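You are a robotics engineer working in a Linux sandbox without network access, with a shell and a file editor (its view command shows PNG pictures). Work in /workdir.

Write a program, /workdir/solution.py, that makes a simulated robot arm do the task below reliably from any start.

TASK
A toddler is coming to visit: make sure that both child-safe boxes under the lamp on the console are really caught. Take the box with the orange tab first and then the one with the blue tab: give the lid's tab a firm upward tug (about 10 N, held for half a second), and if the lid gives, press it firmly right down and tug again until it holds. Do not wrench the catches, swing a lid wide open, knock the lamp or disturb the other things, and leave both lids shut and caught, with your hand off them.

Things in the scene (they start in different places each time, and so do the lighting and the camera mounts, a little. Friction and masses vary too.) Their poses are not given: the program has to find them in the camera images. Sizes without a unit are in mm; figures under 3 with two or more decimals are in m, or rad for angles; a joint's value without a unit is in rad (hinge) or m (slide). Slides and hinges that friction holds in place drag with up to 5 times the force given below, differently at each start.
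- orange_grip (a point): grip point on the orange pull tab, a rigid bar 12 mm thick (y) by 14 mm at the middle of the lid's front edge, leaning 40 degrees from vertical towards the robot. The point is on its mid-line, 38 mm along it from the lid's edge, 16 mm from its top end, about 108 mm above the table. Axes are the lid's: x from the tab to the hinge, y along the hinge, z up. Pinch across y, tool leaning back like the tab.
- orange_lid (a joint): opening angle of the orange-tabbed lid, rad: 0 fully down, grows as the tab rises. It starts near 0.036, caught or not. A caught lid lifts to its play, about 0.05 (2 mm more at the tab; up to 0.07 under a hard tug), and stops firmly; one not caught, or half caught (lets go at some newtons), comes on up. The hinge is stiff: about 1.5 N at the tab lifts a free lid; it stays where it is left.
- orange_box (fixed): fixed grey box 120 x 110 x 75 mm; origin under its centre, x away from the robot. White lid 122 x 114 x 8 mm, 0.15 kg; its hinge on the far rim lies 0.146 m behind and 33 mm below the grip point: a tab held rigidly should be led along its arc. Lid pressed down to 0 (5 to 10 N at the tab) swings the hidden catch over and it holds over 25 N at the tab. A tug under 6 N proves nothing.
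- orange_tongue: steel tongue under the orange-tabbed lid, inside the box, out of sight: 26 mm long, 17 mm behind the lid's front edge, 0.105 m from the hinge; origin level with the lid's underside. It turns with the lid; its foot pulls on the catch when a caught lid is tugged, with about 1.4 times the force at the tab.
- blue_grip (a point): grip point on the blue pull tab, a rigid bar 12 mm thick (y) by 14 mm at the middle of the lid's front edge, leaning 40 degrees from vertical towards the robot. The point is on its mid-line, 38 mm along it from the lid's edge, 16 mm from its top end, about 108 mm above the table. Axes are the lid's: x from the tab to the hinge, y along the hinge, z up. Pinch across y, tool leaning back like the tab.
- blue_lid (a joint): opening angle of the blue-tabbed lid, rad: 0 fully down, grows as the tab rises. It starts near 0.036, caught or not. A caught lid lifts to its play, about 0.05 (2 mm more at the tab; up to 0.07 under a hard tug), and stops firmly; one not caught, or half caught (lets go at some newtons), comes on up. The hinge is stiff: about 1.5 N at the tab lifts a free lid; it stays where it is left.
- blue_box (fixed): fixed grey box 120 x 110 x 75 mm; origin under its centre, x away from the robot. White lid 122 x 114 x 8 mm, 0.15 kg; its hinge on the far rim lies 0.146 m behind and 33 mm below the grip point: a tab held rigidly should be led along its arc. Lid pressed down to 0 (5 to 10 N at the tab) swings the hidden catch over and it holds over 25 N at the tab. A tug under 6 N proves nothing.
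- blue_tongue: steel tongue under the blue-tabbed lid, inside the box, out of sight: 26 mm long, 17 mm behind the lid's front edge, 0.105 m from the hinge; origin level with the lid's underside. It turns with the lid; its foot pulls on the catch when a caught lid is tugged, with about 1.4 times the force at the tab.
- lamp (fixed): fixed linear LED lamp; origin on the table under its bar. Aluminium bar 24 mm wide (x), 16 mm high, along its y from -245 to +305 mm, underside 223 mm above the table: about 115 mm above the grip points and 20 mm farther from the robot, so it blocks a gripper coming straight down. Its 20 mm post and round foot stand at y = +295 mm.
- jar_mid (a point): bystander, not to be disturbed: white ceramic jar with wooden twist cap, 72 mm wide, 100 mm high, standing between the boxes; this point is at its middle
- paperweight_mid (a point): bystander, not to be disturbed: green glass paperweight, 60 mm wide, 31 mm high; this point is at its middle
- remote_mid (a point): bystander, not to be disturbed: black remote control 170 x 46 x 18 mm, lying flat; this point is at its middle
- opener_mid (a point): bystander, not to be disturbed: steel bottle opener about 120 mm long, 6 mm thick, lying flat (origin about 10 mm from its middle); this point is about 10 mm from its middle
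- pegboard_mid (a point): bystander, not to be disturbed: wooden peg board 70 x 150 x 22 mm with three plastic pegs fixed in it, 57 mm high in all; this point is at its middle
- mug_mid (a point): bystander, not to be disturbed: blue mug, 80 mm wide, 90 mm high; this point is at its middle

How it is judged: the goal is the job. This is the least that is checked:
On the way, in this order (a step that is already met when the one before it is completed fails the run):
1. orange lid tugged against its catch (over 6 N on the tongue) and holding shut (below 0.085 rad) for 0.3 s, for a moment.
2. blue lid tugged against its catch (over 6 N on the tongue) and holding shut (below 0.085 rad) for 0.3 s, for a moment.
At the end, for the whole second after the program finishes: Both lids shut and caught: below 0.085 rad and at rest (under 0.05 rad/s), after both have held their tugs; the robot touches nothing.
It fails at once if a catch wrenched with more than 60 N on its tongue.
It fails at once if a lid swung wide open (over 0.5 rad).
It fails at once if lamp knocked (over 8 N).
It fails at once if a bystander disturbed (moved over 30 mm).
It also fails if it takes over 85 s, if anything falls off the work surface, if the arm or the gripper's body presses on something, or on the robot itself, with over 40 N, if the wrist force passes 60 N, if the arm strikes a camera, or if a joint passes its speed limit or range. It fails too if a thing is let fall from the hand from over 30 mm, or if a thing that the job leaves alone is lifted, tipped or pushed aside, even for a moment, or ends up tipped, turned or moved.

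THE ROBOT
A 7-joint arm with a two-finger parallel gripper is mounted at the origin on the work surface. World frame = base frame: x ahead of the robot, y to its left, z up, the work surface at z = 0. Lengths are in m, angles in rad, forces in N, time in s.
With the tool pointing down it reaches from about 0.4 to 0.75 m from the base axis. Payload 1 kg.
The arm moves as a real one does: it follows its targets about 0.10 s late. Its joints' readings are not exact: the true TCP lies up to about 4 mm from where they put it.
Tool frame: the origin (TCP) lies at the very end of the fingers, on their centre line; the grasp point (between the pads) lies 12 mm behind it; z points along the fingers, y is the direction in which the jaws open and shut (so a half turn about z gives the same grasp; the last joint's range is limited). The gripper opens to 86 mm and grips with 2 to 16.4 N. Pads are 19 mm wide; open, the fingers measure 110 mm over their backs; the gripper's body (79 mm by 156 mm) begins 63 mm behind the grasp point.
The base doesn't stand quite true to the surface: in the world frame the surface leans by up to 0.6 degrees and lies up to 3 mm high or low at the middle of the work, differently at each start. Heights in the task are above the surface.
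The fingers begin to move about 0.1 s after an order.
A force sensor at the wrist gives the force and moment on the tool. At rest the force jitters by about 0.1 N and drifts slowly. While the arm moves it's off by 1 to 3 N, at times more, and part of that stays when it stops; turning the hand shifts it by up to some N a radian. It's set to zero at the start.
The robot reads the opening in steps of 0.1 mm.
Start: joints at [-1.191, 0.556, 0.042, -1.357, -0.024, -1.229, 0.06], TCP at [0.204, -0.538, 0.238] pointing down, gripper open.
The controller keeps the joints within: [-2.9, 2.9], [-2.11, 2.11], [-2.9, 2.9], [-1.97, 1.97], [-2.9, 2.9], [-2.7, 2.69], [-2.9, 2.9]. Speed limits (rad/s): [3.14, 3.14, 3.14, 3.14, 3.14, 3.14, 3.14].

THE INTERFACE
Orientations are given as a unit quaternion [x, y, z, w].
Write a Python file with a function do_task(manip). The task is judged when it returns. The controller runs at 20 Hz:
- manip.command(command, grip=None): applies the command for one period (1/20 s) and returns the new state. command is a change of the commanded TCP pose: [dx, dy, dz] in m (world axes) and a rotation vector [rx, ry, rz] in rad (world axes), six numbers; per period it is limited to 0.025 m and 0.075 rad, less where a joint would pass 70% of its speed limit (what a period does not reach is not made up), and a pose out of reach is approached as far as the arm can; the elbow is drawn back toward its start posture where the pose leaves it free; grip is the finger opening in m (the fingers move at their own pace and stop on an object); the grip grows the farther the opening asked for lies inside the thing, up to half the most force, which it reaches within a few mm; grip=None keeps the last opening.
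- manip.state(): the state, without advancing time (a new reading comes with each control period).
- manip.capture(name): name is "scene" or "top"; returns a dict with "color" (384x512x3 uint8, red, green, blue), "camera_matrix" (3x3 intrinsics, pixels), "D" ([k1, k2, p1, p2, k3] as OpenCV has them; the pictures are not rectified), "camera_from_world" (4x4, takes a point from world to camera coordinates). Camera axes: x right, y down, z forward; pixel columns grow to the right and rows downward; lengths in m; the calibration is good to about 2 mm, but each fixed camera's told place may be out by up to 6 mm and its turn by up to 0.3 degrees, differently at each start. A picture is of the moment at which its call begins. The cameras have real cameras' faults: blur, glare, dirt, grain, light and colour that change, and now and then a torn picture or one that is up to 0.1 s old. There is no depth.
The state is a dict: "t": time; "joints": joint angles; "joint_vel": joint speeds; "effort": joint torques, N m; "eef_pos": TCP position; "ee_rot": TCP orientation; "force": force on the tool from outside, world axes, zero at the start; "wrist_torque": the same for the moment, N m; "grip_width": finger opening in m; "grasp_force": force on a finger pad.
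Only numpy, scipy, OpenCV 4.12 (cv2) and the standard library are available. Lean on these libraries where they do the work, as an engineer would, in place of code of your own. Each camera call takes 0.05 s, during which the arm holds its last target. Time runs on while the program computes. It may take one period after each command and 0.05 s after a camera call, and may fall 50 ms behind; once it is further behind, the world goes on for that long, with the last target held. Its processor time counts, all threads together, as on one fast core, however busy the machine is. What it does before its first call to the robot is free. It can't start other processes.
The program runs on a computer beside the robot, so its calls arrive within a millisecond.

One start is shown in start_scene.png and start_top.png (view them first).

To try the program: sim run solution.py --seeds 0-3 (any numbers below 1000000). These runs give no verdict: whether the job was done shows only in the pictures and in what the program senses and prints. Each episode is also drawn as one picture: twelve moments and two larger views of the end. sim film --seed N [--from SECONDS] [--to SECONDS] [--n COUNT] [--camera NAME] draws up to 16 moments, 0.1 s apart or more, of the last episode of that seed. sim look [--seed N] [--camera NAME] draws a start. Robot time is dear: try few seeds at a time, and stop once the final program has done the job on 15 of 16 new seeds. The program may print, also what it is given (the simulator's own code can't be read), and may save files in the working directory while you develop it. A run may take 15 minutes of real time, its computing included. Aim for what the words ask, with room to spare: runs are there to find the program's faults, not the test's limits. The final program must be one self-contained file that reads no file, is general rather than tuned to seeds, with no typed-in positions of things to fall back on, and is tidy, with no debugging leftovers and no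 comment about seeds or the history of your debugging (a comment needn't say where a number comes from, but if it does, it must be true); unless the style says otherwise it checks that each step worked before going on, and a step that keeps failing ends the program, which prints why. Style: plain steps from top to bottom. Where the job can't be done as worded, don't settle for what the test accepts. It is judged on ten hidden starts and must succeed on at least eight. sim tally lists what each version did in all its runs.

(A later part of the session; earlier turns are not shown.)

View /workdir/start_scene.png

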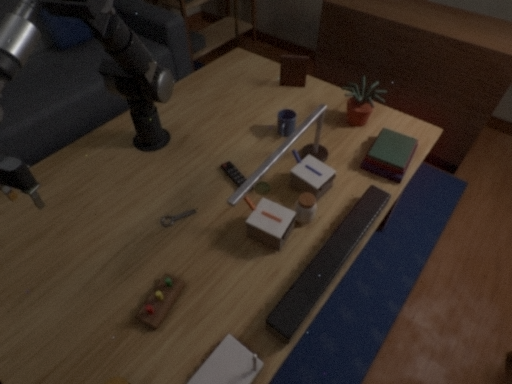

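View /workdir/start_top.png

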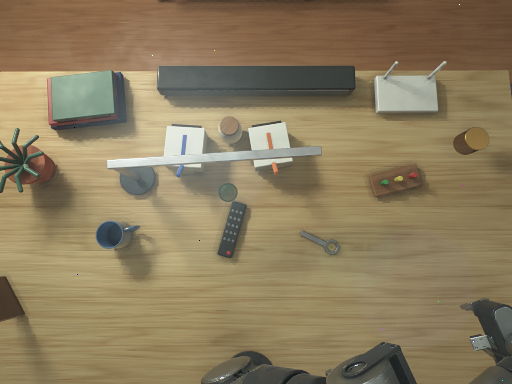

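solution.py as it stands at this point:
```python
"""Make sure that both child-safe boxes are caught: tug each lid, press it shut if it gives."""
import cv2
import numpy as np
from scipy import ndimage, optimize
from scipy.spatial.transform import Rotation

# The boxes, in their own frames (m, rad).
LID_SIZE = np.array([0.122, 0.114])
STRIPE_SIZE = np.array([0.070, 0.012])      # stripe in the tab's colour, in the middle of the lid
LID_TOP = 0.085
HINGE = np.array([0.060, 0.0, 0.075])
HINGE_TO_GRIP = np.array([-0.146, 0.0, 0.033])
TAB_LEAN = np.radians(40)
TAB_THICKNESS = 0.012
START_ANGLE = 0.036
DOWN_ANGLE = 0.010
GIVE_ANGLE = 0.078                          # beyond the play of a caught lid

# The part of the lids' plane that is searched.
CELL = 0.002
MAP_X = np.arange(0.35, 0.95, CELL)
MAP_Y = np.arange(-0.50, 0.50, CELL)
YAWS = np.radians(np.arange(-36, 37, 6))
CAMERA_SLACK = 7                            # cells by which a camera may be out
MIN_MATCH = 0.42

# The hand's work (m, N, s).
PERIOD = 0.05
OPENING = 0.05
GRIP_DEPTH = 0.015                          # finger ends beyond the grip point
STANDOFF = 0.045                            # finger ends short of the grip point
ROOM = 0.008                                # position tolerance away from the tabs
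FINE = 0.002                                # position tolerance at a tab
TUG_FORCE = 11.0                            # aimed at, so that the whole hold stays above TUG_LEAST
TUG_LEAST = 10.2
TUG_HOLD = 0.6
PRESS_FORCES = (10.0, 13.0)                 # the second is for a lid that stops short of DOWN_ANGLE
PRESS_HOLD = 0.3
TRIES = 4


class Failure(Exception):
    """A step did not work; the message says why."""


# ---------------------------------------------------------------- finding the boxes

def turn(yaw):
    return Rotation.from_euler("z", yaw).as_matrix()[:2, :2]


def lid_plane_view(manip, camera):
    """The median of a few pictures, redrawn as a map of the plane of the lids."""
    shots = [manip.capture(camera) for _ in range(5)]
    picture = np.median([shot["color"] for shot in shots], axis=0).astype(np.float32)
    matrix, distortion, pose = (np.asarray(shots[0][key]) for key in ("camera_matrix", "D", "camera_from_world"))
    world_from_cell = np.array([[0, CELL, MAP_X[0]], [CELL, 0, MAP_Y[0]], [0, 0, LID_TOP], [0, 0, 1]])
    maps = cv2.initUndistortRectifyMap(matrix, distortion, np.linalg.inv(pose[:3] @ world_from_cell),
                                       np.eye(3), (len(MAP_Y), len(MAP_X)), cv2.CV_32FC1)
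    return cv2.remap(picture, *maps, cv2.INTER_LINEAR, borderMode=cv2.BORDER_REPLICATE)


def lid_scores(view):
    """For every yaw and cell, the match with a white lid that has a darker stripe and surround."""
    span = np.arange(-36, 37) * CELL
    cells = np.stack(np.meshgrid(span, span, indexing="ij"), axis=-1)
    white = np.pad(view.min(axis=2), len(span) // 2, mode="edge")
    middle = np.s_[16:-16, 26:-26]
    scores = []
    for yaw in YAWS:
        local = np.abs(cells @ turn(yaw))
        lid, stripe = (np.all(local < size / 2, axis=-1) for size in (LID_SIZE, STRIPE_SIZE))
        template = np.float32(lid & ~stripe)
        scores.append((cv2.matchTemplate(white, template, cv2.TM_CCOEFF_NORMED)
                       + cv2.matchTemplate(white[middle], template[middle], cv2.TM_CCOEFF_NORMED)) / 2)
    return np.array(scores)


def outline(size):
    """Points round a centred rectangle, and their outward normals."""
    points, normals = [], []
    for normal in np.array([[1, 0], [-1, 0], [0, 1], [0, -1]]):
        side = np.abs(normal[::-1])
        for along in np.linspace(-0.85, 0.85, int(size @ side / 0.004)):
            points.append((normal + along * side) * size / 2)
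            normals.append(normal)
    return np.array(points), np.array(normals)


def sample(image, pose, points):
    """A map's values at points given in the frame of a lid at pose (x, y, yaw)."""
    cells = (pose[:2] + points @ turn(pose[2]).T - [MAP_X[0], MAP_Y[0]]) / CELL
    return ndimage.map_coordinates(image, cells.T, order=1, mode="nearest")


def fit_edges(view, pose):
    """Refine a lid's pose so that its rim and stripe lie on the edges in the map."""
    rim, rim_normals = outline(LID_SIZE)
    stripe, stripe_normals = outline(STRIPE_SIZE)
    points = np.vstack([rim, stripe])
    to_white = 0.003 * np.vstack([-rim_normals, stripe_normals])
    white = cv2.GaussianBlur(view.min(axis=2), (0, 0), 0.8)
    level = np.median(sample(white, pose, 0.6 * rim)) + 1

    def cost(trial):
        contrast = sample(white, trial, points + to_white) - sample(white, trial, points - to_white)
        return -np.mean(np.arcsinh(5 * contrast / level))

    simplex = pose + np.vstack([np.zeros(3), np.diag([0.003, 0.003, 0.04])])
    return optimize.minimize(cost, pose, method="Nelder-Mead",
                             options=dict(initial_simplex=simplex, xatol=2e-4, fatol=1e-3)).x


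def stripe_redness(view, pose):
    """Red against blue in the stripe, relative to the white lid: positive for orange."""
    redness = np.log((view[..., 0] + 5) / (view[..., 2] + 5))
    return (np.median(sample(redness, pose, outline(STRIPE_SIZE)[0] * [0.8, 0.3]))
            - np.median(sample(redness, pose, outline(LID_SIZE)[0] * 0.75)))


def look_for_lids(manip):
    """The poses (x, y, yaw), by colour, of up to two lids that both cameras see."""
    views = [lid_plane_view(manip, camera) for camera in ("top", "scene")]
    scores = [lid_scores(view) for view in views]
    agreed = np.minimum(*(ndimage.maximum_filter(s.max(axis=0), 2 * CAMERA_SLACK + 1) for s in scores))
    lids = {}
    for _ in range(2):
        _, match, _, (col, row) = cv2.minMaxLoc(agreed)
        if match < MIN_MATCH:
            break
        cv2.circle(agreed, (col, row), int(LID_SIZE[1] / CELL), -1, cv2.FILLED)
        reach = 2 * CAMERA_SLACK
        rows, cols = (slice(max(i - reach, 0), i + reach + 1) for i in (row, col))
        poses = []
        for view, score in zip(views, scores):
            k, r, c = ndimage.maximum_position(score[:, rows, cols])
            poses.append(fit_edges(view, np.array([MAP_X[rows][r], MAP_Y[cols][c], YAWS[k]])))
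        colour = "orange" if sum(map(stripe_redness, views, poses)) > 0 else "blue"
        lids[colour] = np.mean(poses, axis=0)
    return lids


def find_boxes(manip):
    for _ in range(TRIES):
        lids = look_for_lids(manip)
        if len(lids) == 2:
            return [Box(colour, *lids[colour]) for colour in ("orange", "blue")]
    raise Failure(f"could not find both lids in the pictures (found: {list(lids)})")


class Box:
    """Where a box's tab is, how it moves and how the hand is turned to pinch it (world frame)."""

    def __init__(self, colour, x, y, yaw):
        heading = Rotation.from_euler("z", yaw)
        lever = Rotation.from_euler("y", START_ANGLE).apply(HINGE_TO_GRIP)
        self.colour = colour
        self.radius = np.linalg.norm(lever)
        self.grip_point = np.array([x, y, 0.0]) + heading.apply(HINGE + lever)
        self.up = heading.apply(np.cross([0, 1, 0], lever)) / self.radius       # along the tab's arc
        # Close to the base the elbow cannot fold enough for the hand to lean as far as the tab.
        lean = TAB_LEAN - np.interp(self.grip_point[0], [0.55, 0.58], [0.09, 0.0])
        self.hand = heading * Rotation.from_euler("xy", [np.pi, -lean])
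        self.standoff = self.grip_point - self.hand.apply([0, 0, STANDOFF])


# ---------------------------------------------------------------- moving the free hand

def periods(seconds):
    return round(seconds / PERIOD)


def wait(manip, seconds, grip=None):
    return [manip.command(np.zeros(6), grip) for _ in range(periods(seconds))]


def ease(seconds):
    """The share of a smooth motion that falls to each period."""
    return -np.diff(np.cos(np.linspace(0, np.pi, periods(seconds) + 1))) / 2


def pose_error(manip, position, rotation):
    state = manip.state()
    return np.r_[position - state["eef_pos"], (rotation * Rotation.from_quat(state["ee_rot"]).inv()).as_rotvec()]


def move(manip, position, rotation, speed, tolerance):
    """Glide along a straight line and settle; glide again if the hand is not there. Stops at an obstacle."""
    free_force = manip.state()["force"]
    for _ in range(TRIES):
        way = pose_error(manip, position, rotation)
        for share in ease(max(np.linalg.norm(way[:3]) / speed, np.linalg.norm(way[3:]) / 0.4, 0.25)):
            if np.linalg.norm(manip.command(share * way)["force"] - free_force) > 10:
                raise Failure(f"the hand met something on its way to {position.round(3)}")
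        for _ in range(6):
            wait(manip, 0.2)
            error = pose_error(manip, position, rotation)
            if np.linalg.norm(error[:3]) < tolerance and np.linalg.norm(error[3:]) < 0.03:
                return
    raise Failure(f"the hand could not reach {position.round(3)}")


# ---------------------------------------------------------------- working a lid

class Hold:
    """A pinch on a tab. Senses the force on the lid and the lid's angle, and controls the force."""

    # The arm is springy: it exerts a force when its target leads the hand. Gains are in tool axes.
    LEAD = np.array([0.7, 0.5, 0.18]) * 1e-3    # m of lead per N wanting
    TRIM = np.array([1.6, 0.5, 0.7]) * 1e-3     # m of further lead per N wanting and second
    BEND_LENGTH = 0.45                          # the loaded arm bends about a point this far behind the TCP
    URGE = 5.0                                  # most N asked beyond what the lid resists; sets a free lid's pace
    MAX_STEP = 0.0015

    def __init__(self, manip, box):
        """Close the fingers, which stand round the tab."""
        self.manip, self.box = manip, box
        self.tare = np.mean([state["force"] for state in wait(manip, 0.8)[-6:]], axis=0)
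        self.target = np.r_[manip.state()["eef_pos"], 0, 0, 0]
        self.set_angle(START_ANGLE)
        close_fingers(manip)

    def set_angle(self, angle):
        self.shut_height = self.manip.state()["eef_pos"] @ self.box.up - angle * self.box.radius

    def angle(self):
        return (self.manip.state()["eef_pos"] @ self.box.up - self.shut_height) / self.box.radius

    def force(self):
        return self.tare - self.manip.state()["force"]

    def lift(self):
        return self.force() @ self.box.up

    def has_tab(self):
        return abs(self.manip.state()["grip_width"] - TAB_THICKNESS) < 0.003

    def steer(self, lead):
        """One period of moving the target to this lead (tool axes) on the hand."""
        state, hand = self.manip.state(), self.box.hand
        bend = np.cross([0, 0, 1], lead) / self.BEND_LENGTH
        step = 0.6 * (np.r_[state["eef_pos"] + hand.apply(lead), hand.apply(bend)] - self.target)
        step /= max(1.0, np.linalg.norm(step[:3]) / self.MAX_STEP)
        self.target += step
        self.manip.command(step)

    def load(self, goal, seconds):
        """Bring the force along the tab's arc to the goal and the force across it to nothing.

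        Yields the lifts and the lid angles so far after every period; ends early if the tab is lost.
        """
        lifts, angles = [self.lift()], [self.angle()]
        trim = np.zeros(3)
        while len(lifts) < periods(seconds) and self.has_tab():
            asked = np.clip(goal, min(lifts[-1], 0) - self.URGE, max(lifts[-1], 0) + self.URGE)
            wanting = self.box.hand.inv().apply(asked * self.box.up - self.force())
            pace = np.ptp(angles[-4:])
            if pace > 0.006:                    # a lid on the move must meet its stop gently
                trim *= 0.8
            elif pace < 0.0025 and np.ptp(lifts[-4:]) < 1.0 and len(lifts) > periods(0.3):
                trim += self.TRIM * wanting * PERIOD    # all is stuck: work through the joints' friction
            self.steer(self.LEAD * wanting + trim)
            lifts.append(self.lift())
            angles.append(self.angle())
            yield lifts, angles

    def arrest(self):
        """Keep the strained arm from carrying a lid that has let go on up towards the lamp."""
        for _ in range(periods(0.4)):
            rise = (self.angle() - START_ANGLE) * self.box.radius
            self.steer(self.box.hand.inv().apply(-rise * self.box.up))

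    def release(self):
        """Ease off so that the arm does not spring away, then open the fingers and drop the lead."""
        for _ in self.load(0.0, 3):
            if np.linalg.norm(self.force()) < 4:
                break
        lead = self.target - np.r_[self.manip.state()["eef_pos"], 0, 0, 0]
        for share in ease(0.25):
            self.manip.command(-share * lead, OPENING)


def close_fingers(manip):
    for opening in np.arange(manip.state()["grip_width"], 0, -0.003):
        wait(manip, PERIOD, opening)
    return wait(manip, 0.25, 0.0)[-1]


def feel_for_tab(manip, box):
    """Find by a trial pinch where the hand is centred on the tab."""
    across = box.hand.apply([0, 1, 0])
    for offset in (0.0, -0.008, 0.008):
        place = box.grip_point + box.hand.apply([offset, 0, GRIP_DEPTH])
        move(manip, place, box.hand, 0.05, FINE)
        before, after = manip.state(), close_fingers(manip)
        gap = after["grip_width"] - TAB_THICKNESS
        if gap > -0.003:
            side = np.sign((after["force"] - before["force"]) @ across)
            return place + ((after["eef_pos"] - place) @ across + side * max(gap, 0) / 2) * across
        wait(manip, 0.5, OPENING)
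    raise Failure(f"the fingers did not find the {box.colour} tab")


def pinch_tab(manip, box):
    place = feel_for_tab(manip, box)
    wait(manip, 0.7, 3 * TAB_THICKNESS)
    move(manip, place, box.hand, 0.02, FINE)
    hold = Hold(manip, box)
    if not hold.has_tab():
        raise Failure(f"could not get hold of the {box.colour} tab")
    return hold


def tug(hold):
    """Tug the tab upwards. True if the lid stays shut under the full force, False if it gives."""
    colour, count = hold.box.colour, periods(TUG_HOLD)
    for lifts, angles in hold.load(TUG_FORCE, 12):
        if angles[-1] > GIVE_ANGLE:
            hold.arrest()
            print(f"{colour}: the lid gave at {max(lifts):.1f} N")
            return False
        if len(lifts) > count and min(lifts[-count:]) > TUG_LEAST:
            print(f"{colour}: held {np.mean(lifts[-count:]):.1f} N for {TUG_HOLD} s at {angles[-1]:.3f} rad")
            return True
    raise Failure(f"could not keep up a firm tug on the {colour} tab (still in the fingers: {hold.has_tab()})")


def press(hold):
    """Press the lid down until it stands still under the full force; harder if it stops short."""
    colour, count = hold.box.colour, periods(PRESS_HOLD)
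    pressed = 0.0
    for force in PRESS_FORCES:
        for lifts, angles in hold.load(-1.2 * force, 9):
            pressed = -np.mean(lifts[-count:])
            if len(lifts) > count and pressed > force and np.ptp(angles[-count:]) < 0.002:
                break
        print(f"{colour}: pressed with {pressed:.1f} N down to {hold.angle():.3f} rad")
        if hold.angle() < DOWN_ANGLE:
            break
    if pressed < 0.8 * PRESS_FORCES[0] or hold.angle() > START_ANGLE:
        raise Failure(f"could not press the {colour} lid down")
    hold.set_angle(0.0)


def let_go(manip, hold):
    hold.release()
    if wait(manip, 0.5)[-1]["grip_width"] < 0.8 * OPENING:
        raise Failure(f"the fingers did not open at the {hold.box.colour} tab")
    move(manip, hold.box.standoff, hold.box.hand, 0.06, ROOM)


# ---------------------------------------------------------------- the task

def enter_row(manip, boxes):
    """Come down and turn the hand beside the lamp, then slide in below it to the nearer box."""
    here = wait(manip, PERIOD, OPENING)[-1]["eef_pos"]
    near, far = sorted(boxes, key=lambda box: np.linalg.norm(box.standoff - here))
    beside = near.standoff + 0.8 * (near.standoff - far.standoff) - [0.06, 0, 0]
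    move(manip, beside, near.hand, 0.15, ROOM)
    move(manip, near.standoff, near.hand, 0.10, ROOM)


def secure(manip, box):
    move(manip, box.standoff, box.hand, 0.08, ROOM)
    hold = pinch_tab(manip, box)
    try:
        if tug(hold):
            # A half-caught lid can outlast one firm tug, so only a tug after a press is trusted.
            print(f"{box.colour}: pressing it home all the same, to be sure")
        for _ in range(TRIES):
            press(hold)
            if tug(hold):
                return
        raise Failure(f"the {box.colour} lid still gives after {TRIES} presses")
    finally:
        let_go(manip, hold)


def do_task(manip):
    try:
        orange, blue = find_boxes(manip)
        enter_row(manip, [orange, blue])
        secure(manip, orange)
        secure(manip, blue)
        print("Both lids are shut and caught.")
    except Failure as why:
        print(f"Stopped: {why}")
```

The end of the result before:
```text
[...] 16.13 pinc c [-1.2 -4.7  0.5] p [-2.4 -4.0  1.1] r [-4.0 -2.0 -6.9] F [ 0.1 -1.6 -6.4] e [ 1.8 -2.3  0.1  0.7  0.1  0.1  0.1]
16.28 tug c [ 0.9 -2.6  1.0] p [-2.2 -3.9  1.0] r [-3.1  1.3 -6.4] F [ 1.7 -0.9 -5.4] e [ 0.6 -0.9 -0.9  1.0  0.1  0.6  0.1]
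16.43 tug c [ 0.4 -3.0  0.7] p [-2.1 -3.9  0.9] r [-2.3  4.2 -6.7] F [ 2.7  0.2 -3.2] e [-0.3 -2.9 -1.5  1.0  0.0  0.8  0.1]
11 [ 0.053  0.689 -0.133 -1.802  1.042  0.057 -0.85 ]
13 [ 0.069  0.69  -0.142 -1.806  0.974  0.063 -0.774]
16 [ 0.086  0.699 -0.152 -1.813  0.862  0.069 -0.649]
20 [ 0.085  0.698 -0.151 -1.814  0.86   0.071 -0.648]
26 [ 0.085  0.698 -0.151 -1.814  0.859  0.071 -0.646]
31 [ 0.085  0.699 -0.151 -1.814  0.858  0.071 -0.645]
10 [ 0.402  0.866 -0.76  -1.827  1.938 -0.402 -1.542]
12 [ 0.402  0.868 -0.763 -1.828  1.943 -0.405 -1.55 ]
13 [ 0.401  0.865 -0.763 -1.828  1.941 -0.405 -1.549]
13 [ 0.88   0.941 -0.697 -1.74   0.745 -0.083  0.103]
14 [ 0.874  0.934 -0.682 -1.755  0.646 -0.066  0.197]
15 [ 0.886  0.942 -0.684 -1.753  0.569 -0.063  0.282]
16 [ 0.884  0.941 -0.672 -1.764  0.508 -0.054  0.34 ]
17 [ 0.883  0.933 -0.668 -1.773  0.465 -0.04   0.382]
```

```bash
cd /workdir; python3 - <<'E'
s=open('solution.py').read()
def rep(a,b):
    global s
    assert s.count(a)==1,a
    s=s.replace(a,b)
rep('''        self.tare = np.mean([state["force"] for state in wait(manip, 0.8)[-6:]], axis=0)
        self.target = np.r_[manip.state()["eef_pos"], 0, 0, 0]
        self.set_angle(START_ANGLE)
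        close_fingers(manip)
''','''        self.tare = np.mean([state["force"] for state in come_to_rest(manip)], axis=0)
        self.target = np.r_[manip.state()["eef_pos"], 0, 0, 0]
        close_fingers(manip)
        self.set_angle(START_ANGLE)
''')
rep('''def ease(''','''def come_to_rest(manip):
    """Wait a little for the hand to stand still; returns the states of the last half second."""
    for _ in range(6):
        states = wait(manip, 0.5)
        if np.ptp([state["eef_pos"] for state in states], axis=0).max() < 0.0002:
            break
    return states


def ease(''')
a=s.index("            pace = np.ptp"); b=s.index("            self.steer(self.LEAD")
s=s[:a]+'''            pace = np.ptp(angles[-4:])
            gain = (lifts[-1] - lifts[-5:][0]) * np.sign(goal - lifts[-1])
            under_way = len(lifts) > periods(1.2 if np.linalg.norm(self.force()) < self.URGE else 0.3)
            if pace > 0.005:                    # a lid on the move must meet its stop gently
                trim *= 0.8
            elif pace < 0.0025 and gain < 0.7 and under_way:
                trim += self.TRIM * wanting * PERIOD    # no headway: work through the joints' friction
'''+s[b:]
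rep("step = 0.6 *","step = 0.45 *")
rep("hold.load(-1.2 * force, 9)","hold.load(-force - 2, 8)")
rep('''            if len(lifts) > count and pressed > force and np.ptp(angles[-count:]) < 0.002:
''','''            home = len(lifts) > count and pressed > force and np.ptp(angles[-count:]) < 0.002
            slipping = angles[-1] < -2 * DOWN_ANGLE
            if home or slipping:
''')
open('solution.py','w').write(s)
E
cat solution.py wrap.txt > dev.py; sim run dev.py --seeds 4,11,12,13 | grep -v drawn | cut -c1-130
```

```text
seed 4: ran (48.73 s, 0.17 s of it while the program computed)
  peaks (forces smoothed over 0.04 s; joint_speed as a share of its limit): {'wrist_N': 14.31, 'joint_speed': 0.42}
  printed:
    orange: the lid gave at 5.9 N
    orange: pressed with 10.3 N down to -0.003 rad
    orange: held 12.2 N for 0.6 s at 0.057 rad
    blue: held 11.9 N for 0.6 s at 0.052 rad
    blue: pressing it home all the same, to be sure
    blue: pressed with 10.1 N down to -0.002 rad
    blue: held 11.2 N for 0.6 s at 0.057 rad
    Both lids are shut and caught.
    log 1799215418293078099 maxq [1.19 0.89 0.7  1.97 1.45 1.23 1.64] moveF 2.9
      tug    t=11.7 +1.9 a 0.036>0.086 max 0.097 lift -4.7..5.9 |F|max 14.7 [ 4.6 -0.5 13.4] [ 1.1  0.3 14.5]
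      press  t=13.6 +5.7 a 0.085>-0.003 max 0.085 lift -11.6..1.9 |F|max 13.8 [-7.5  0.5  9.4] [ 7.4  0.4 10.9]
      tug    t=19.3 +3.1 a -0.000>0.057 max 0.057 lift -12.7..13.6 |F|max 13.8 [ 9.9 -0.9 -9.6] [-3.6  0.3 18.1]
      let_go t=22.4 +1.6 a 0.057>0.043 max 0.061 lift -0.4..11.6 |F|max 11.6 [-0.2 -0.   0.1] [ 3.4  0.3 13.2]
      tug    t=33.4 +2.8 a 0.036>0.052 max 0.052 lift 0.5..12.5 |F|max 13.4 [ 9.7  0.  -6.9] [ 0.4  2.4 14.9]
      press  t=36.1 +3.8 a 0.052>-0.002 max 0.052 lift -10.8..12.4 |F|max 12.9 [-7.8 -0.5  7.6] [ 2.4  2.4 13.6]
      tug    t=39.9 +4.5 a -0.000>0.057 max 0.057 lift -11.2..12.0 |F|max 12.1 [ 9.7  1.9 -6.3] [-4.2  2.4 18.2]
      let_go t=44.4 +1.9 a 0.057>0.059 max 0.075 lift -1.2..11.0 |F|max 11.1 [0.1 0.  0.1] [ 2.8  2.4 13.3]
seed 11: ran (56.93 s, 0.18 s of it while the program computed)
  peaks (forces smoothed over 0.04 s; joint_speed as a share of its limit): {'wrist_N': 13.47, 'joint_speed': 0.7}
  printed:
    orange: the lid gave at 5.5 N
    orange: pressed with 10.3 N down to -0.001 rad
    orange: held 11.5 N for 0.6 s at 0.058 rad
    blue: the lid gave at 4.3 N
    blue: pressed with 10.2 N down to -0.005 rad
    blue: held 11.8 N for 0.6 s at 0.058 rad
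    Both lids are shut and caught.
    log 1799215424401191878 maxq [1.19 1.   1.01 1.97 1.91 1.23 1.84] moveF 3.5
      tug    t=17.9 +2.1 a 0.036>0.078 max 0.084 lift -3.3..5.5 |F|max 13.4 [ 4.5  2.  12.2] [-0.1 -3.9 14.9]
      press  t=20.0 +5.9 a 0.077>-0.001 max 0.082 lift -10.9..3.0 |F|max 12.8 [-8.  -1.6  6.6] [ 5.1 -3.7 11.7]
      tug    t=25.9 +3.6 a 0.000>0.058 max 0.058 lift -11.4..12.6 |F|max 12.9 [ 9.8  1.6 -5.6] [-4.6 -3.9 18.1]
      let_go t=29.4 +1.9 a 0.058>0.056 max 0.061 lift -0.7..10.9 |F|max 11.0 [ 0.4 -0.3  0.5] [ 2.5 -3.8 13.3]
      tug    t=43.6 +1.2 a 0.036>0.086 max 0.088 lift -1.5..4.3 |F|max 7.3 [2.3 4.2 5.5] [-0.2 -3.5 15.1]
      press  t=44.8 +5.2 a 0.086>-0.005 max 0.086 lift -10.6..1.5 |F|max 10.6 [-7.6 -0.4  7. ] [ 6.  -3.4 11. ]
      tug    t=50.0 +2.8 a 0.000>0.058 max 0.058 lift -10.6..12.9 |F|max 14.7 [ 9.1  1.7 -7.1] [-5.2 -3.5 18.6]
      let_go t=52.8 +1.7 a 0.058>0.059 max 0.067 lift -0.5..11.5 |F|max 11.6 [ 0.4  0.5 -0.2] [ 1.8 -3.4 13.6]
seed 12: ran (50.65 s, 0.2 s of it while the program computed)
  peaks (forces smoothed over 0.04 s; joint_speed as a share of its limit): {'wrist_N': 12.71, 'joint_speed': 0.55}
  printed:
    orange: held 11.7 N for 0.6 s at 0.049 rad
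    orange: pressing it home all the same, to be sure
    orange: pressed with 10.3 N down to -0.002 rad
    orange: held 11.2 N for 0.6 s at 0.055 rad
    blue: the lid gave at 9.3 N
    blue: pressed with 10.0 N down to 0.003 rad
    blue: held 11.1 N for 0.6 s at 0.055 rad
    Both lids are shut and caught.
    log 1799215419838854914 maxq [1.19 0.92 0.91 1.97 1.99 1.23 1.86] moveF 3.5
      tug    t=12.1 +2.0 a 0.036>0.049 max 0.049 lift 0.6..12.2 |F|max 12.6 [ 9.6  3.1 -7.3] [ 0.1  1.4 15.3]
      press  t=14.1 +4.0 a 0.049>-0.002 max 0.049 lift -11.3..11.0 |F|max 11.5 [-8.5  1.5  7.6] [ 1.8  1.5 14.2]
      tug    t=18.1 +2.7 a -0.000>0.055 max 0.055 lift -11.0..11.8 |F|max 12.0 [ 9.3  1.5 -6.8] [-4.5  1.5 18.7]
      let_go t=20.8 +2.0 a 0.055>0.055 max 0.055 lift -0.6..11.5 |F|max 11.6 [ 0.3  0.5 -0.4] [ 2.2  1.5 13.9]
      tug    t=34.6 +2.4 a 0.036>0.087 max 0.092 lift -2.1..9.3 |F|max 12.3 [ 5.3  0.3 11.1] [ 1.8  0.7 14.2]
      press  t=37.0 +5.7 a 0.086>0.003 max 0.100 lift -10.5..2.8 |F|max 11.9 [-7.7 -2.   6.9] [ 8.1  0.6 10.2]
      tug    t=42.7 +3.7 a 0.000>0.055 max 0.055 lift -9.8..11.8 |F|max 12.0 [ 9.3  0.7 -5.4] [-2.2  0.5 17.1]
      let_go t=46.4 +1.9 a 0.055>0.053 max 0.057 lift -1.2..10.3 |F|max 10.4 [-0.4  0.2  0.2] [ 4.5  0.6 12.5]
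seed 13: ran (54.33 s, 0.17 s of it while the program computed)
  peaks (forces smoothed over 0.04 s; joint_speed as a share of its limit): {'wrist_N': 15.56, 'joint_speed': 0.41}
  printed:
    orange: held 10.6 N for 0.6 s at 0.054 rad
    orange: pressing it home all the same, to be sure
    orange: pressed with 10.1 N down to -0.001 rad
    orange: held 11.2 N for 0.6 s at 0.053 rad
    blue: held 11.5 N for 0.6 s at 0.054 rad
    blue: pressing it home all the same, to be sure
    blue: pressed with 10.1 N down to 0.001 rad
    blue: held 11.3 N for 0.6 s at 0.056 rad
    Both lids are shut and caught.
    log 1799215423071947997 maxq [1.19 0.84 0.57 1.97 1.53 1.23 1.65] moveF 3.0
      tug    t=14.4 +2.6 a 0.036>0.054 max 0.054 lift 1.1..13.3 |F|max 14.1 [ 9.4 -0.7 -5.7] [-1.   1.7 14.9]
      press  t=17.0 +3.8 a 0.054>-0.001 max 0.054 lift -10.8..11.0 |F|max 11.2 [-6.5  0.4  7.3] [ 1.2  1.7 13.4]
      tug    t=20.8 +3.4 a -0.000>0.053 max 0.054 lift -12.8..15.1 |F|max 16.8 [ 9.8 -0.6 -5.3] [-5.5  1.7 18.1]
      let_go t=24.2 +1.5 a 0.053>0.049 max 0.073 lift -0.8..11.6 |F|max 11.6 [-0.2 -0.5 -0.2] [ 1.2  1.7 13.7]
      tug    t=38.4 +2.9 a 0.036>0.054 max 0.054 lift 0.6..12.5 |F|max 12.7 [ 9.8  2.3 -7.6] [-0.3  3.4 15. ]
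      press  t=41.3 +4.5 a 0.054>0.001 max 0.054 lift -10.8..12.3 |F|max 12.5 [-8.2 -0.7  7.1] [ 1.9  3.5 13.5]
      tug    t=45.8 +4.1 a 0.000>0.056 max 0.056 lift -10.9..12.3 |F|max 12.4 [ 9.8  1.2 -7.5] [-4.5  3.4 18. ]
      let_go t=49.9 +2.0 a 0.056>0.057 max 0.066 lift -0.5..12.2 |F|max 12.3 [-0.3 -0.1  0.5] [ 2.4  3.5 13.2]
4 run
```

```bash
cd /workdir; python3 - <<'E'
s=open('solution.py').read()
a="self.steer(self.box.hand.inv().apply(-rise * self.box.up))"
assert a in s
s=s.replace(a,"self.steer([-rise, 0, 0])")
s=s.replace("# aimed at, so that the whole hold stays above TUG_LEAST","# a little over 10 N, since the stiff hinge takes its share")
open('solution.py','w').write(s)
E
sed -n '1,48p;140,500p' solution.py
```

```bash
cd /workdir; cat solution.py wrap.txt > dev.py; sim run dev.py --seeds 5,20,21 | grep -v drawn | cut -c1-130
```

```text
"""Make sure that both child-safe boxes are caught: tug each lid, press it shut if it gives."""
import cv2
import numpy as np
from scipy import ndimage, optimize
from scipy.spatial.transform import Rotation

# The boxes, in their own frames (m, rad).
LID_SIZE = np.array([0.122, 0.114])
STRIPE_SIZE = np.array([0.070, 0.012])      # stripe in the tab's colour, in the middle of the lid
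LID_TOP = 0.085
HINGE = np.array([0.060, 0.0, 0.075])
HINGE_TO_GRIP = np.array([-0.146, 0.0, 0.033])
TAB_LEAN = np.radians(40)
TAB_THICKNESS = 0.012
START_ANGLE = 0.036
DOWN_ANGLE = 0.010
GIVE_ANGLE = 0.078                          # beyond the play of a caught lid

# The part of the lids' plane that is searched.
CELL = 0.002
MAP_X = np.arange(0.35, 0.95, CELL)
MAP_Y = np.arange(-0.50, 0.50, CELL)
YAWS = np.radians(np.arange(-36, 37, 6))
CAMERA_SLACK = 7                            # cells by which a camera may be out
MIN_MATCH = 0.42

# The hand's work (m, N, s).
PERIOD = 0.05
OPENING = 0.05
GRIP_DEPTH = 0.015                          # finger ends beyond the grip point
STANDOFF = 0.045                            # finger ends short of the grip point
ROOM = 0.008                                # position tolerance away from the tabs
FINE = 0.002                                # position tolerance at a tab
TUG_FORCE = 11.0                            # a little over 10 N, since the stiff hinge takes its share
TUG_LEAST = 10.2
TUG_HOLD = 0.6
PRESS_FORCES = (10.0, 13.0)                 # the second is for a lid that stops short of DOWN_ANGLE
PRESS_HOLD = 0.3
TRIES = 4


class Failure(Exception):
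    """A step did not work; the message says why."""


# ---------------------------------------------------------------- finding the boxes

def turn(yaw):
    return lids


def find_boxes(manip):
    for _ in range(TRIES):
        lids = look_for_lids(manip)
        if len(lids) == 2:
            return [Box(colour, *lids[colour]) for colour in ("orange", "blue")]
    raise Failure(f"could not find both lids in the pictures (found: {list(lids)})")


class Box:
    """Where a box's tab is, how it moves and how the hand is turned to pinch it (world frame)."""

    def __init__(self, colour, x, y, yaw):
        heading = Rotation.from_euler("z", yaw)
        lever = Rotation.from_euler("y", START_ANGLE).apply(HINGE_TO_GRIP)
        self.colour = colour
        self.radius = np.linalg.norm(lever)
        self.grip_point = np.array([x, y, 0.0]) + heading.apply(HINGE + lever)
        self.up = heading.apply(np.cross([0, 1, 0], lever)) / self.radius       # along the tab's arc
        # Close to the base the elbow cannot fold enough for the hand to lean as far as the tab.
        lean = TAB_LEAN - np.interp(self.grip_point[0], [0.55, 0.58], [0.09, 0.0])
        self.hand = heading * Rotation.from_euler("xy", [np.pi, -lean])
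        self.standoff = self.grip_point - self.hand.apply([0, 0, STANDOFF])


# ---------------------------------------------------------------- moving the free hand

def periods(seconds):
    return round(seconds / PERIOD)


def wait(manip, seconds, grip=None):
    return [manip.command(np.zeros(6), grip) for _ in range(periods(seconds))]


def come_to_rest(manip):
    """Wait a little for the hand to stand still; returns the states of the last half second."""
    for _ in range(6):
        states = wait(manip, 0.5)
        if np.ptp([state["eef_pos"] for state in states], axis=0).max() < 0.0002:
            break
    return states


def ease(seconds):
    """The share of a smooth motion that falls to each period."""
    return -np.diff(np.cos(np.linspace(0, np.pi, periods(seconds) + 1))) / 2


def pose_error(manip, position, rotation):
    state = manip.state()
    return np.r_[position - state["eef_pos"], (rotation * Rotation.from_quat(state["ee_rot"]).inv()).as_rotvec()]


def move(manip, position, rotation, speed, tolerance):
    """Glide along a straight line and settle; glide again if the hand is not there. Stops at an obstacle."""
    free_force = manip.state()["force"]
    for _ in range(TRIES):
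        way = pose_error(manip, position, rotation)
        for share in ease(max(np.linalg.norm(way[:3]) / speed, np.linalg.norm(way[3:]) / 0.4, 0.25)):
            if np.linalg.norm(manip.command(share * way)["force"] - free_force) > 10:
                raise Failure(f"the hand met something on its way to {position.round(3)}")
        for _ in range(6):
            wait(manip, 0.2)
            error = pose_error(manip, position, rotation)
            if np.linalg.norm(error[:3]) < tolerance and np.linalg.norm(error[3:]) < 0.03:
                return
    raise Failure(f"the hand could not reach {position.round(3)}")


# ---------------------------------------------------------------- working a lid

class Hold:
    """A pinch on a tab. Senses the force on the lid and the lid's angle, and controls the force."""

    # The arm is springy: it exerts a force when its target leads the hand. Gains are in tool axes.
    LEAD = np.array([0.7, 0.5, 0.18]) * 1e-3    # m of lead per N wanting
    TRIM = np.array([1.6, 0.5, 0.7]) * 1e-3     # m of further lead per N wanting and second
    BEND_LENGTH = 0.45                          # the loaded arm bends about a point this far behind the TCP
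    URGE = 5.0                                  # most N asked beyond what the lid resists; sets a free lid's pace
    MAX_STEP = 0.0015

    def __init__(self, manip, box):
        """Close the fingers, which stand round the tab."""
        self.manip, self.box = manip, box
        self.tare = np.mean([state["force"] for state in come_to_rest(manip)], axis=0)
        self.target = np.r_[manip.state()["eef_pos"], 0, 0, 0]
        close_fingers(manip)
        self.set_angle(START_ANGLE)

    def set_angle(self, angle):
        self.shut_height = self.manip.state()["eef_pos"] @ self.box.up - angle * self.box.radius

    def angle(self):
        return (self.manip.state()["eef_pos"] @ self.box.up - self.shut_height) / self.box.radius

    def force(self):
        return self.tare - self.manip.state()["force"]

    def lift(self):
        return self.force() @ self.box.up

    def has_tab(self):
        return abs(self.manip.state()["grip_width"] - TAB_THICKNESS) < 0.003

    def steer(self, lead):
        """One period of moving the target to this lead (tool axes) on the hand."""
        state, hand = self.manip.state(), self.box.hand
        bend = np.cross([0, 0, 1], lead) / self.BEND_LENGTH
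        step = 0.45 * (np.r_[state["eef_pos"] + hand.apply(lead), hand.apply(bend)] - self.target)
        step /= max(1.0, np.linalg.norm(step[:3]) / self.MAX_STEP)
        self.target += step
        self.manip.command(step)

    def load(self, goal, seconds):
        """Bring the force along the tab's arc to the goal and the force across it to nothing.

        Yields the lifts and the lid angles so far after every period; ends early if the tab is lost.
        """
        lifts, angles = [self.lift()], [self.angle()]
        trim = np.zeros(3)
        while len(lifts) < periods(seconds) and self.has_tab():
            asked = np.clip(goal, min(lifts[-1], 0) - self.URGE, max(lifts[-1], 0) + self.URGE)
            wanting = self.box.hand.inv().apply(asked * self.box.up - self.force())
            pace = np.ptp(angles[-4:])
            gain = (lifts[-1] - lifts[-5:][0]) * np.sign(goal - lifts[-1])
            under_way = len(lifts) > periods(1.2 if np.linalg.norm(self.force()) < self.URGE else 0.3)
            if pace > 0.005:                    # a lid on the move must meet its stop gently
                trim *= 0.8
            elif pace < 0.0025 and gain < 0.7 and under_way:
                trim += self.TRIM * wanting * PERIOD    # no headway: work through the joints' friction
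            self.steer(self.LEAD * wanting + trim)
            lifts.append(self.lift())
            angles.append(self.angle())
            yield lifts, angles

    def arrest(self):
        """Keep the strained arm from carrying a lid that has let go on up towards the lamp."""
        for _ in range(periods(0.4)):
            rise = (self.angle() - START_ANGLE) * self.box.radius
            self.steer([-rise, 0, 0])

    def release(self):
        """Ease off so that the arm does not spring away, then open the fingers and drop the lead."""
        for _ in self.load(0.0, 3):
            if np.linalg.norm(self.force()) < 4:
                break
        lead = self.target - np.r_[self.manip.state()["eef_pos"], 0, 0, 0]
        for share in ease(0.25):
            self.manip.command(-share * lead, OPENING)


def close_fingers(manip):
    for opening in np.arange(manip.state()["grip_width"], 0, -0.003):
        wait(manip, PERIOD, opening)
    return wait(manip, 0.25, 0.0)[-1]


def feel_for_tab(manip, box):
    """Find by a trial pinch where the hand is centred on the tab."""
    across = box.hand.apply([0, 1, 0])
    for offset in (0.0, -0.008, 0.008):
        place = box.grip_point + box.hand.apply([offset, 0, GRIP_DEPTH])
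        move(manip, place, box.hand, 0.05, FINE)
        before, after = manip.state(), close_fingers(manip)
        gap = after["grip_width"] - TAB_THICKNESS
        if gap > -0.003:
            side = np.sign((after["force"] - before["force"]) @ across)
            return place + ((after["eef_pos"] - place) @ across + side * max(gap, 0) / 2) * across
        wait(manip, 0.5, OPENING)
    raise Failure(f"the fingers did not find the {box.colour} tab")


def pinch_tab(manip, box):
    place = feel_for_tab(manip, box)
    wait(manip, 0.7, 3 * TAB_THICKNESS)
    move(manip, place, box.hand, 0.02, FINE)
    hold = Hold(manip, box)
    if not hold.has_tab():
        raise Failure(f"could not get hold of the {box.colour} tab")
    return hold


def tug(hold):
    """Tug the tab upwards. True if the lid stays shut under the full force, False if it gives."""
    colour, count = hold.box.colour, periods(TUG_HOLD)
    for lifts, angles in hold.load(TUG_FORCE, 12):
        if angles[-1] > GIVE_ANGLE:
            hold.arrest()
            print(f"{colour}: the lid gave at {max(lifts):.1f} N")
            return False
        if len(lifts) > count and min(lifts[-count:]) > TUG_LEAST:
            print(f"{colour}: held {np.mean(lifts[-count:]):.1f} N for {TUG_HOLD} s at {angles[-1]:.3f} rad")
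            return True
    raise Failure(f"could not keep up a firm tug on the {colour} tab (still in the fingers: {hold.has_tab()})")


def press(hold):
    """Press the lid down until it stands still under the full force; harder if it stops short."""
    colour, count = hold.box.colour, periods(PRESS_HOLD)
    pressed = 0.0
    for force in PRESS_FORCES:
        for lifts, angles in hold.load(-force - 2, 8):
            pressed = -np.mean(lifts[-count:])
            home = len(lifts) > count and pressed > force and np.ptp(angles[-count:]) < 0.002
            slipping = angles[-1] < -2 * DOWN_ANGLE
            if home or slipping:
                break
        print(f"{colour}: pressed with {pressed:.1f} N down to {hold.angle():.3f} rad")
        if hold.angle() < DOWN_ANGLE:
            break
    if pressed < 0.8 * PRESS_FORCES[0] or hold.angle() > START_ANGLE:
        raise Failure(f"could not press the {colour} lid down")
    hold.set_angle(0.0)


def let_go(manip, hold):
    hold.release()
    if wait(manip, 0.5)[-1]["grip_width"] < 0.8 * OPENING:
        raise Failure(f"the fingers did not open at the {hold.box.colour} tab")
    move(manip, hold.box.standoff, hold.box.hand, 0.06, ROOM)


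# ---------------------------------------------------------------- the task

def enter_row(manip, boxes):
    """Come down and turn the hand beside the lamp, then slide in below it to the nearer box."""
    here = wait(manip, PERIOD, OPENING)[-1]["eef_pos"]
    near, far = sorted(boxes, key=lambda box: np.linalg.norm(box.standoff - here))
    beside = near.standoff + 0.8 * (near.standoff - far.standoff) - [0.06, 0, 0]
    move(manip, beside, near.hand, 0.15, ROOM)
    move(manip, near.standoff, near.hand, 0.10, ROOM)


def secure(manip, box):
    move(manip, box.standoff, box.hand, 0.08, ROOM)
    hold = pinch_tab(manip, box)
    try:
        if tug(hold):
            # A half-caught lid can outlast one firm tug, so only a tug after a press is trusted.
            print(f"{box.colour}: pressing it home all the same, to be sure")
        for _ in range(TRIES):
            press(hold)
            if tug(hold):
                return
        raise Failure(f"the {box.colour} lid still gives after {TRIES} presses")
    finally:
        let_go(manip, hold)


def do_task(manip):
    try:
        orange, blue = find_boxes(manip)
        enter_row(manip, [orange, blue])
        secure(manip, orange)
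        secure(manip, blue)
        print("Both lids are shut and caught.")
    except Failure as why:
        print(f"Stopped: {why}")
```

```text
seed 5: ran (55.12 s, 0.17 s of it while the program computed)
  peaks (forces smoothed over 0.04 s; joint_speed as a share of its limit): {'wrist_N': 15.1, 'joint_speed': 0.49}
  printed:
    orange: held 12.9 N for 0.6 s at 0.053 rad
    orange: pressing it home all the same, to be sure
    orange: pressed with 10.0 N down to -0.001 rad
    orange: held 10.7 N for 0.6 s at 0.056 rad
    blue: the lid gave at 10.8 N
    blue: pressed with 10.2 N down to 0.000 rad
    blue: held 11.1 N for 0.6 s at 0.057 rad
    Both lids are shut and caught.
    log 1799215857921025665 maxq [1.19 0.99 0.91 1.97 1.65 1.23 1.8 ] moveF 6.2
      tug    t=16.4 +2.7 a 0.036>0.053 max 0.053 lift 0.2..15.1 |F|max 15.4 [11.9  2.  -6.6] [ 0.   0.4 15. ]
      press  t=19.1 +4.8 a 0.053>-0.001 max 0.053 lift -10.5..13.1 |F|max 13.2 [-8.4 -2.   6.4] [ 2.1  0.4 13.6]
      tug    t=23.9 +3.3 a 0.000>0.056 max 0.057 lift -10.7..11.2 |F|max 11.6 [ 8.9  1.4 -5.9] [-4.5  0.3 18.2]
      let_go t=27.2 +1.6 a 0.056>0.060 max 0.076 lift -0.7..10.2 |F|max 10.3 [-0.1  0.  -0.2] [ 2.4  0.4 13.4]
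      tug    t=39.7 +2.7 a 0.036>0.126 max 0.126 lift -0.0..10.8 |F|max 11.4 [ -3.1  -0.3 -10.9] [-0.9 -1.4 15.2]
      press  t=42.4 +4.9 a 0.130>0.000 max 0.133 lift -10.4..3.5 |F|max 11.5 [-6.6  1.6  8.4] [11.  -1.2  7.7]
      tug    t=47.3 +3.5 a 0.000>0.057 max 0.057 lift -11.2..13.2 |F|max 13.6 [ 9.9 -0.5 -8.9] [-5.3 -1.4 18.3]
      let_go t=50.7 +2.0 a 0.057>0.061 max 0.076 lift -0.9..14.5 |F|max 15.4 [ 0.6 -0.2 -0.2] [ 1.7 -1.4 13.4]
seed 20: ran (51.3 s, 0.2 s of it while the program computed)
  peaks (forces smoothed over 0.04 s; joint_speed as a share of its limit): {'wrist_N': 11.89, 'joint_speed': 0.31}
  printed:
    orange: the lid gave at 5.5 N
    orange: pressed with 10.1 N down to 0.000 rad
    orange: held 10.9 N for 0.6 s at 0.055 rad
    blue: held 10.7 N for 0.6 s at 0.056 rad
    blue: pressing it home all the same, to be sure
    blue: pressed with 10.1 N down to 0.004 rad
    blue: held 11.0 N for 0.6 s at 0.055 rad
    Both lids are shut and caught.
    log 1799215857077891132 maxq [1.19 0.84 0.75 1.96 1.96 1.23 1.88] moveF 3.2
      tug    t=15.9 +2.0 a 0.036>0.084 max 0.085 lift 0.3..5.5 |F|max 7.2 [-3.  -1.2 -6.5] [-0.1 -3.8 15. ]
      press  t=17.9 +4.4 a 0.084>0.000 max 0.084 lift -10.3..1.7 |F|max 10.5 [-7.7  0.9  7. ] [ 5.8 -3.8 11. ]
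      tug    t=22.3 +3.1 a 0.000>0.055 max 0.055 lift -9.9..11.4 |F|max 11.4 [ 8.9  0.1 -6.5] [-4.4 -3.8 18.2]
      let_go t=25.4 +1.6 a 0.055>0.061 max 0.069 lift -0.7..10.9 |F|max 10.9 [-0.1 -0.1 -0.3] [ 2.4 -3.8 13.5]
      tug    t=38.0 +2.1 a 0.036>0.056 max 0.056 lift 0.2..11.5 |F|max 11.5 [ 9.3  0.2 -6.8] [-0.1 -4.4 15.1]
      press  t=40.1 +4.0 a 0.056>0.004 max 0.056 lift -10.6..11.1 |F|max 11.1 [-8.1  0.2  7. ] [ 2.4 -4.4 13.3]
      tug    t=44.1 +3.1 a -0.000>0.055 max 0.055 lift -10.6..11.3 |F|max 12.2 [ 9.1 -0.  -6.8] [-4.  -4.5 17.9]
      let_go t=47.2 +1.7 a 0.055>0.053 max 0.069 lift -0.6..11.1 |F|max 11.1 [ 0.4 -0.1  0.1] [ 2.7 -4.5 13.1]
seed 21: ran (58.85 s, 0.2 s of it while the program computed)
  peaks (forces smoothed over 0.04 s; joint_speed as a share of its limit): {'wrist_N': 15.16, 'joint_speed': 0.59}
  printed:
    orange: the lid gave at 4.9 N
    orange: pressed with 10.0 N down to 0.001 rad
    orange: held 10.8 N for 0.6 s at 0.056 rad
    blue: the lid gave at 3.0 N
    blue: pressed with 10.0 N down to -0.003 rad
    blue: held 12.2 N for 0.6 s at 0.055 rad
    Both lids are shut and caught.
    log 1799215862859249257 maxq [1.19 1.01 0.89 1.97 1.32 1.23 1.62] moveF 3.5
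      tug    t=19.9 +2.2 a 0.036>0.104 max 0.104 lift 0.6..4.9 |F|max 12.6 [ -4.    0.5 -12. ] [-0.7  7.4 15.4]
      press  t=22.1 +6.0 a 0.106>0.001 max 0.108 lift -10.7..3.2 |F|max 12.6 [-8.3 -2.6  5. ] [8.  7.2 9.7]
      tug    t=28.1 +3.6 a -0.000>0.056 max 0.056 lift -13.0..11.2 |F|max 13.6 [ 9.2  1.1 -6.4] [-5.   7.3 18.6]
      let_go t=31.7 +2.0 a 0.056>0.054 max 0.057 lift -0.9..10.9 |F|max 11.0 [ 0.1 -0.   0.2] [ 2.   7.4 13.8]
      tug    t=45.0 +1.7 a 0.036>0.109 max 0.109 lift 0.2..3.0 |F|max 11.6 [ -4.4  -0.1 -10.8] [-0.3  3.9 14.9]
      press  t=46.8 +5.0 a 0.114>-0.003 max 0.118 lift -10.4..3.2 |F|max 11.6 [-6.9  1.5  7.3] [9.3 4.  8.3]
      tug    t=51.8 +3.1 a -0.000>0.055 max 0.055 lift -12.2..12.9 |F|max 15.6 [10.  -0.  -8.3] [-5.2  4.  18. ]
      let_go t=54.9 +1.6 a 0.055>0.051 max 0.068 lift -1.7..15.1 |F|max 16.8 [ 0.2 -0.4 -0.2] [ 1.5  4.  13.2]
3 run
```

```bash
cd /workdir; sed -i 's/self.steer(\[-rise, 0, 0\])/self.steer(rise * np.array([-1, 0, 0.35]))  # downwards, but less so where the arm is stiff/' solution.py
python3 - <<'E'
import pickle,numpy as np
np.set_printoptions(precision=2,suppress=True,linewidth=200)
L=[l for l in pickle.load(open('logs/1799215857921025665.pkl','rb')) if l['ph']=='move']
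i=np.argmax([np.linalg.norm(l['force']) for l in L])
for l in L[i-8:i+8]: print('%.2f'%l['t'],(l['eef_pos']*1e3).round(1),l['force'],l['joints'],'%.2f'%abs(l['joint_vel']).max(),l['cmd'][:3]*1e3)
E
cat solution.py wrap.txt > dev.py; sim run dev.py --seeds 5,21 | grep -v drawn | cut -c1-130 | grep -E "seed|tug |log|Both|Stop"
```

```text
32.97 [594.8 -76.  149.5] [-0.68 -0.55 -0.67] [-0.12  0.48 -0.   -1.97  1.25  0.03 -1.23] 0.22 [0. 0. 0.]
33.02 [594.8 -75.7 149.4] [-0.91 -0.38 -0.9 ] [-0.13  0.48 -0.   -1.97  1.25  0.03 -1.24] 0.10 [0. 0. 0.]
33.07 [594.8 -74.4 149.1] [-0.9  -0.76 -1.16] [-0.13  0.48  0.   -1.97  1.26  0.02 -1.24] 0.06 [0. 0. 0.]
33.12 [595.  -72.9 148.9] [-0.62 -0.49 -0.97] [-0.13  0.48  0.   -1.97  1.26  0.02 -1.24] 0.03 [0. 0. 0.]
33.17 [595.2 -72.3 148.9] [-0.47 -0.62 -0.92] [-0.13  0.48  0.   -1.97  1.26  0.02 -1.24] 0.07 [ 0.17 -0.01 -0.2 ]
33.22 [595.2 -71.9 148.8] [-0.74 -1.11 -0.72] [-0.13  0.48  0.   -1.97  1.27  0.02 -1.25] 0.36 [ 0.5  -0.04 -0.6 ]
33.27 [595.7 -70.5 148.3] [-0.32  0.56 -0.12] [-0.13  0.48  0.01 -1.97  1.29  0.02 -1.28] 0.41 [ 0.82 -0.07 -0.99]
33.32 [596.1 -70.1 147.5] [ 0.2   0.16 -0.88] [-0.14  0.48  0.02 -1.97  1.31  0.02 -1.3 ] 0.83 [ 1.12 -0.1  -1.37]
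33.37 [595.1 -70.2 147. ] [-5.03 -2.56 -2.45] [-0.14  0.48  0.02 -1.97  1.36  0.02 -1.35] 0.94 [ 1.41 -0.12 -1.72]
33.42 [595.8 -68.7 147.1] [-2.14 -0.65  0.06] [-0.15  0.48  0.02 -1.97  1.38  0.02 -1.37] 0.22 [ 1.68 -0.15 -2.04]
33.47 [596.8 -71.1 146. ] [-2.32 -0.8   0.18] [-0.16  0.48  0.03 -1.97  1.35  0.03 -1.34] 0.99 [ 1.91 -0.17 -2.32]
33.52 [598.1 -72.8 144.4] [-1.87 -1.42 -0.33] [-0.16  0.49  0.04 -1.97  1.3   0.04 -1.29] 1.18 [ 2.11 -0.18 -2.57]
33.57 [600.4 -71.8 142.5] [-1.37 -1.18 -0.2 ] [-0.16  0.49  0.06 -1.97  1.24  0.05 -1.23] 1.03 [ 2.28 -0.2  -2.77]
33.62 [602.6 -70.1 139.6] [-0.81 -0.23 -0.67] [-0.17  0.5   0.07 -1.97  1.2   0.06 -1.18] 0.78 [ 2.41 -0.21 -2.92]
33.67 [604.5 -70.2 136.5] [-0.54 -1.02 -0.75] [-0.17  0.5   0.08 -1.97  1.16  0.07 -1.15] 0.64 [ 2.49 -0.22 -3.03]
33.72 [606.3 -71.2 133.2] [-0.07 -1.15 -0.07] [-0.18  0.51  0.09 -1.97  1.13  0.07 -1.12] 0.57 [ 2.54 -0.22 -3.08]
seed 5: ran (55.42 s, 0.22 s of it while the program computed)
    Both lids are shut and caught.
    log 1799216101291090517 maxq [1.19 0.99 0.91 1.97 1.65 1.23 1.8 ] moveF 6.2
      tug    t=16.4 +2.7 a 0.036>0.053 max 0.053 lift 0.2..15.1 |F|max 15.4 [11.9  2.  -6.6] [ 0.   0.4 15. ]
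      tug    t=23.9 +3.3 a 0.000>0.056 max 0.057 lift -10.7..11.2 |F|max 11.6 [ 8.9  1.4 -5.9] [-4.5  0.3 18.2]
      tug    t=39.7 +2.7 a 0.036>0.101 max 0.110 lift -1.5..10.8 |F|max 10.8 [ 2.7 -0.3  6.5] [-0.9 -1.4 15.2]
      tug    t=47.8 +3.2 a -0.000>0.057 max 0.057 lift -12.7..13.3 |F|max 15.8 [10.4 -0.5 -8.4] [-5.3 -1.5 18.4]
seed 21: ran (57.45 s, 0.2 s of it while the program computed)
    Both lids are shut and caught.
    log 1799216106459466163 maxq [1.19 1.01 0.89 1.97 1.32 1.23 1.62] moveF 3.5
      tug    t=19.9 +2.2 a 0.036>0.077 max 0.092 lift -1.5..4.9 |F|max 5.2 [-0.4 -0.2  2. ] [-0.7  7.4 15.4]
      tug    t=27.4 +3.7 a 0.000>0.056 max 0.056 lift -10.5..11.2 |F|max 11.3 [ 9.1  0.7 -6.2] [-5.   7.4 18.6]
      tug    t=44.4 +1.7 a 0.036>0.082 max 0.094 lift -1.1..3.0 |F|max 4.2 [-0.9  1.1  0.7] [-0.3  3.9 14.9]
      tug    t=49.8 +3.7 a 0.000>0.056 max 0.056 lift -12.3..13.3 |F|max 14.1 [10.3  0.2 -8.4] [-5.   4.  18.4]
```

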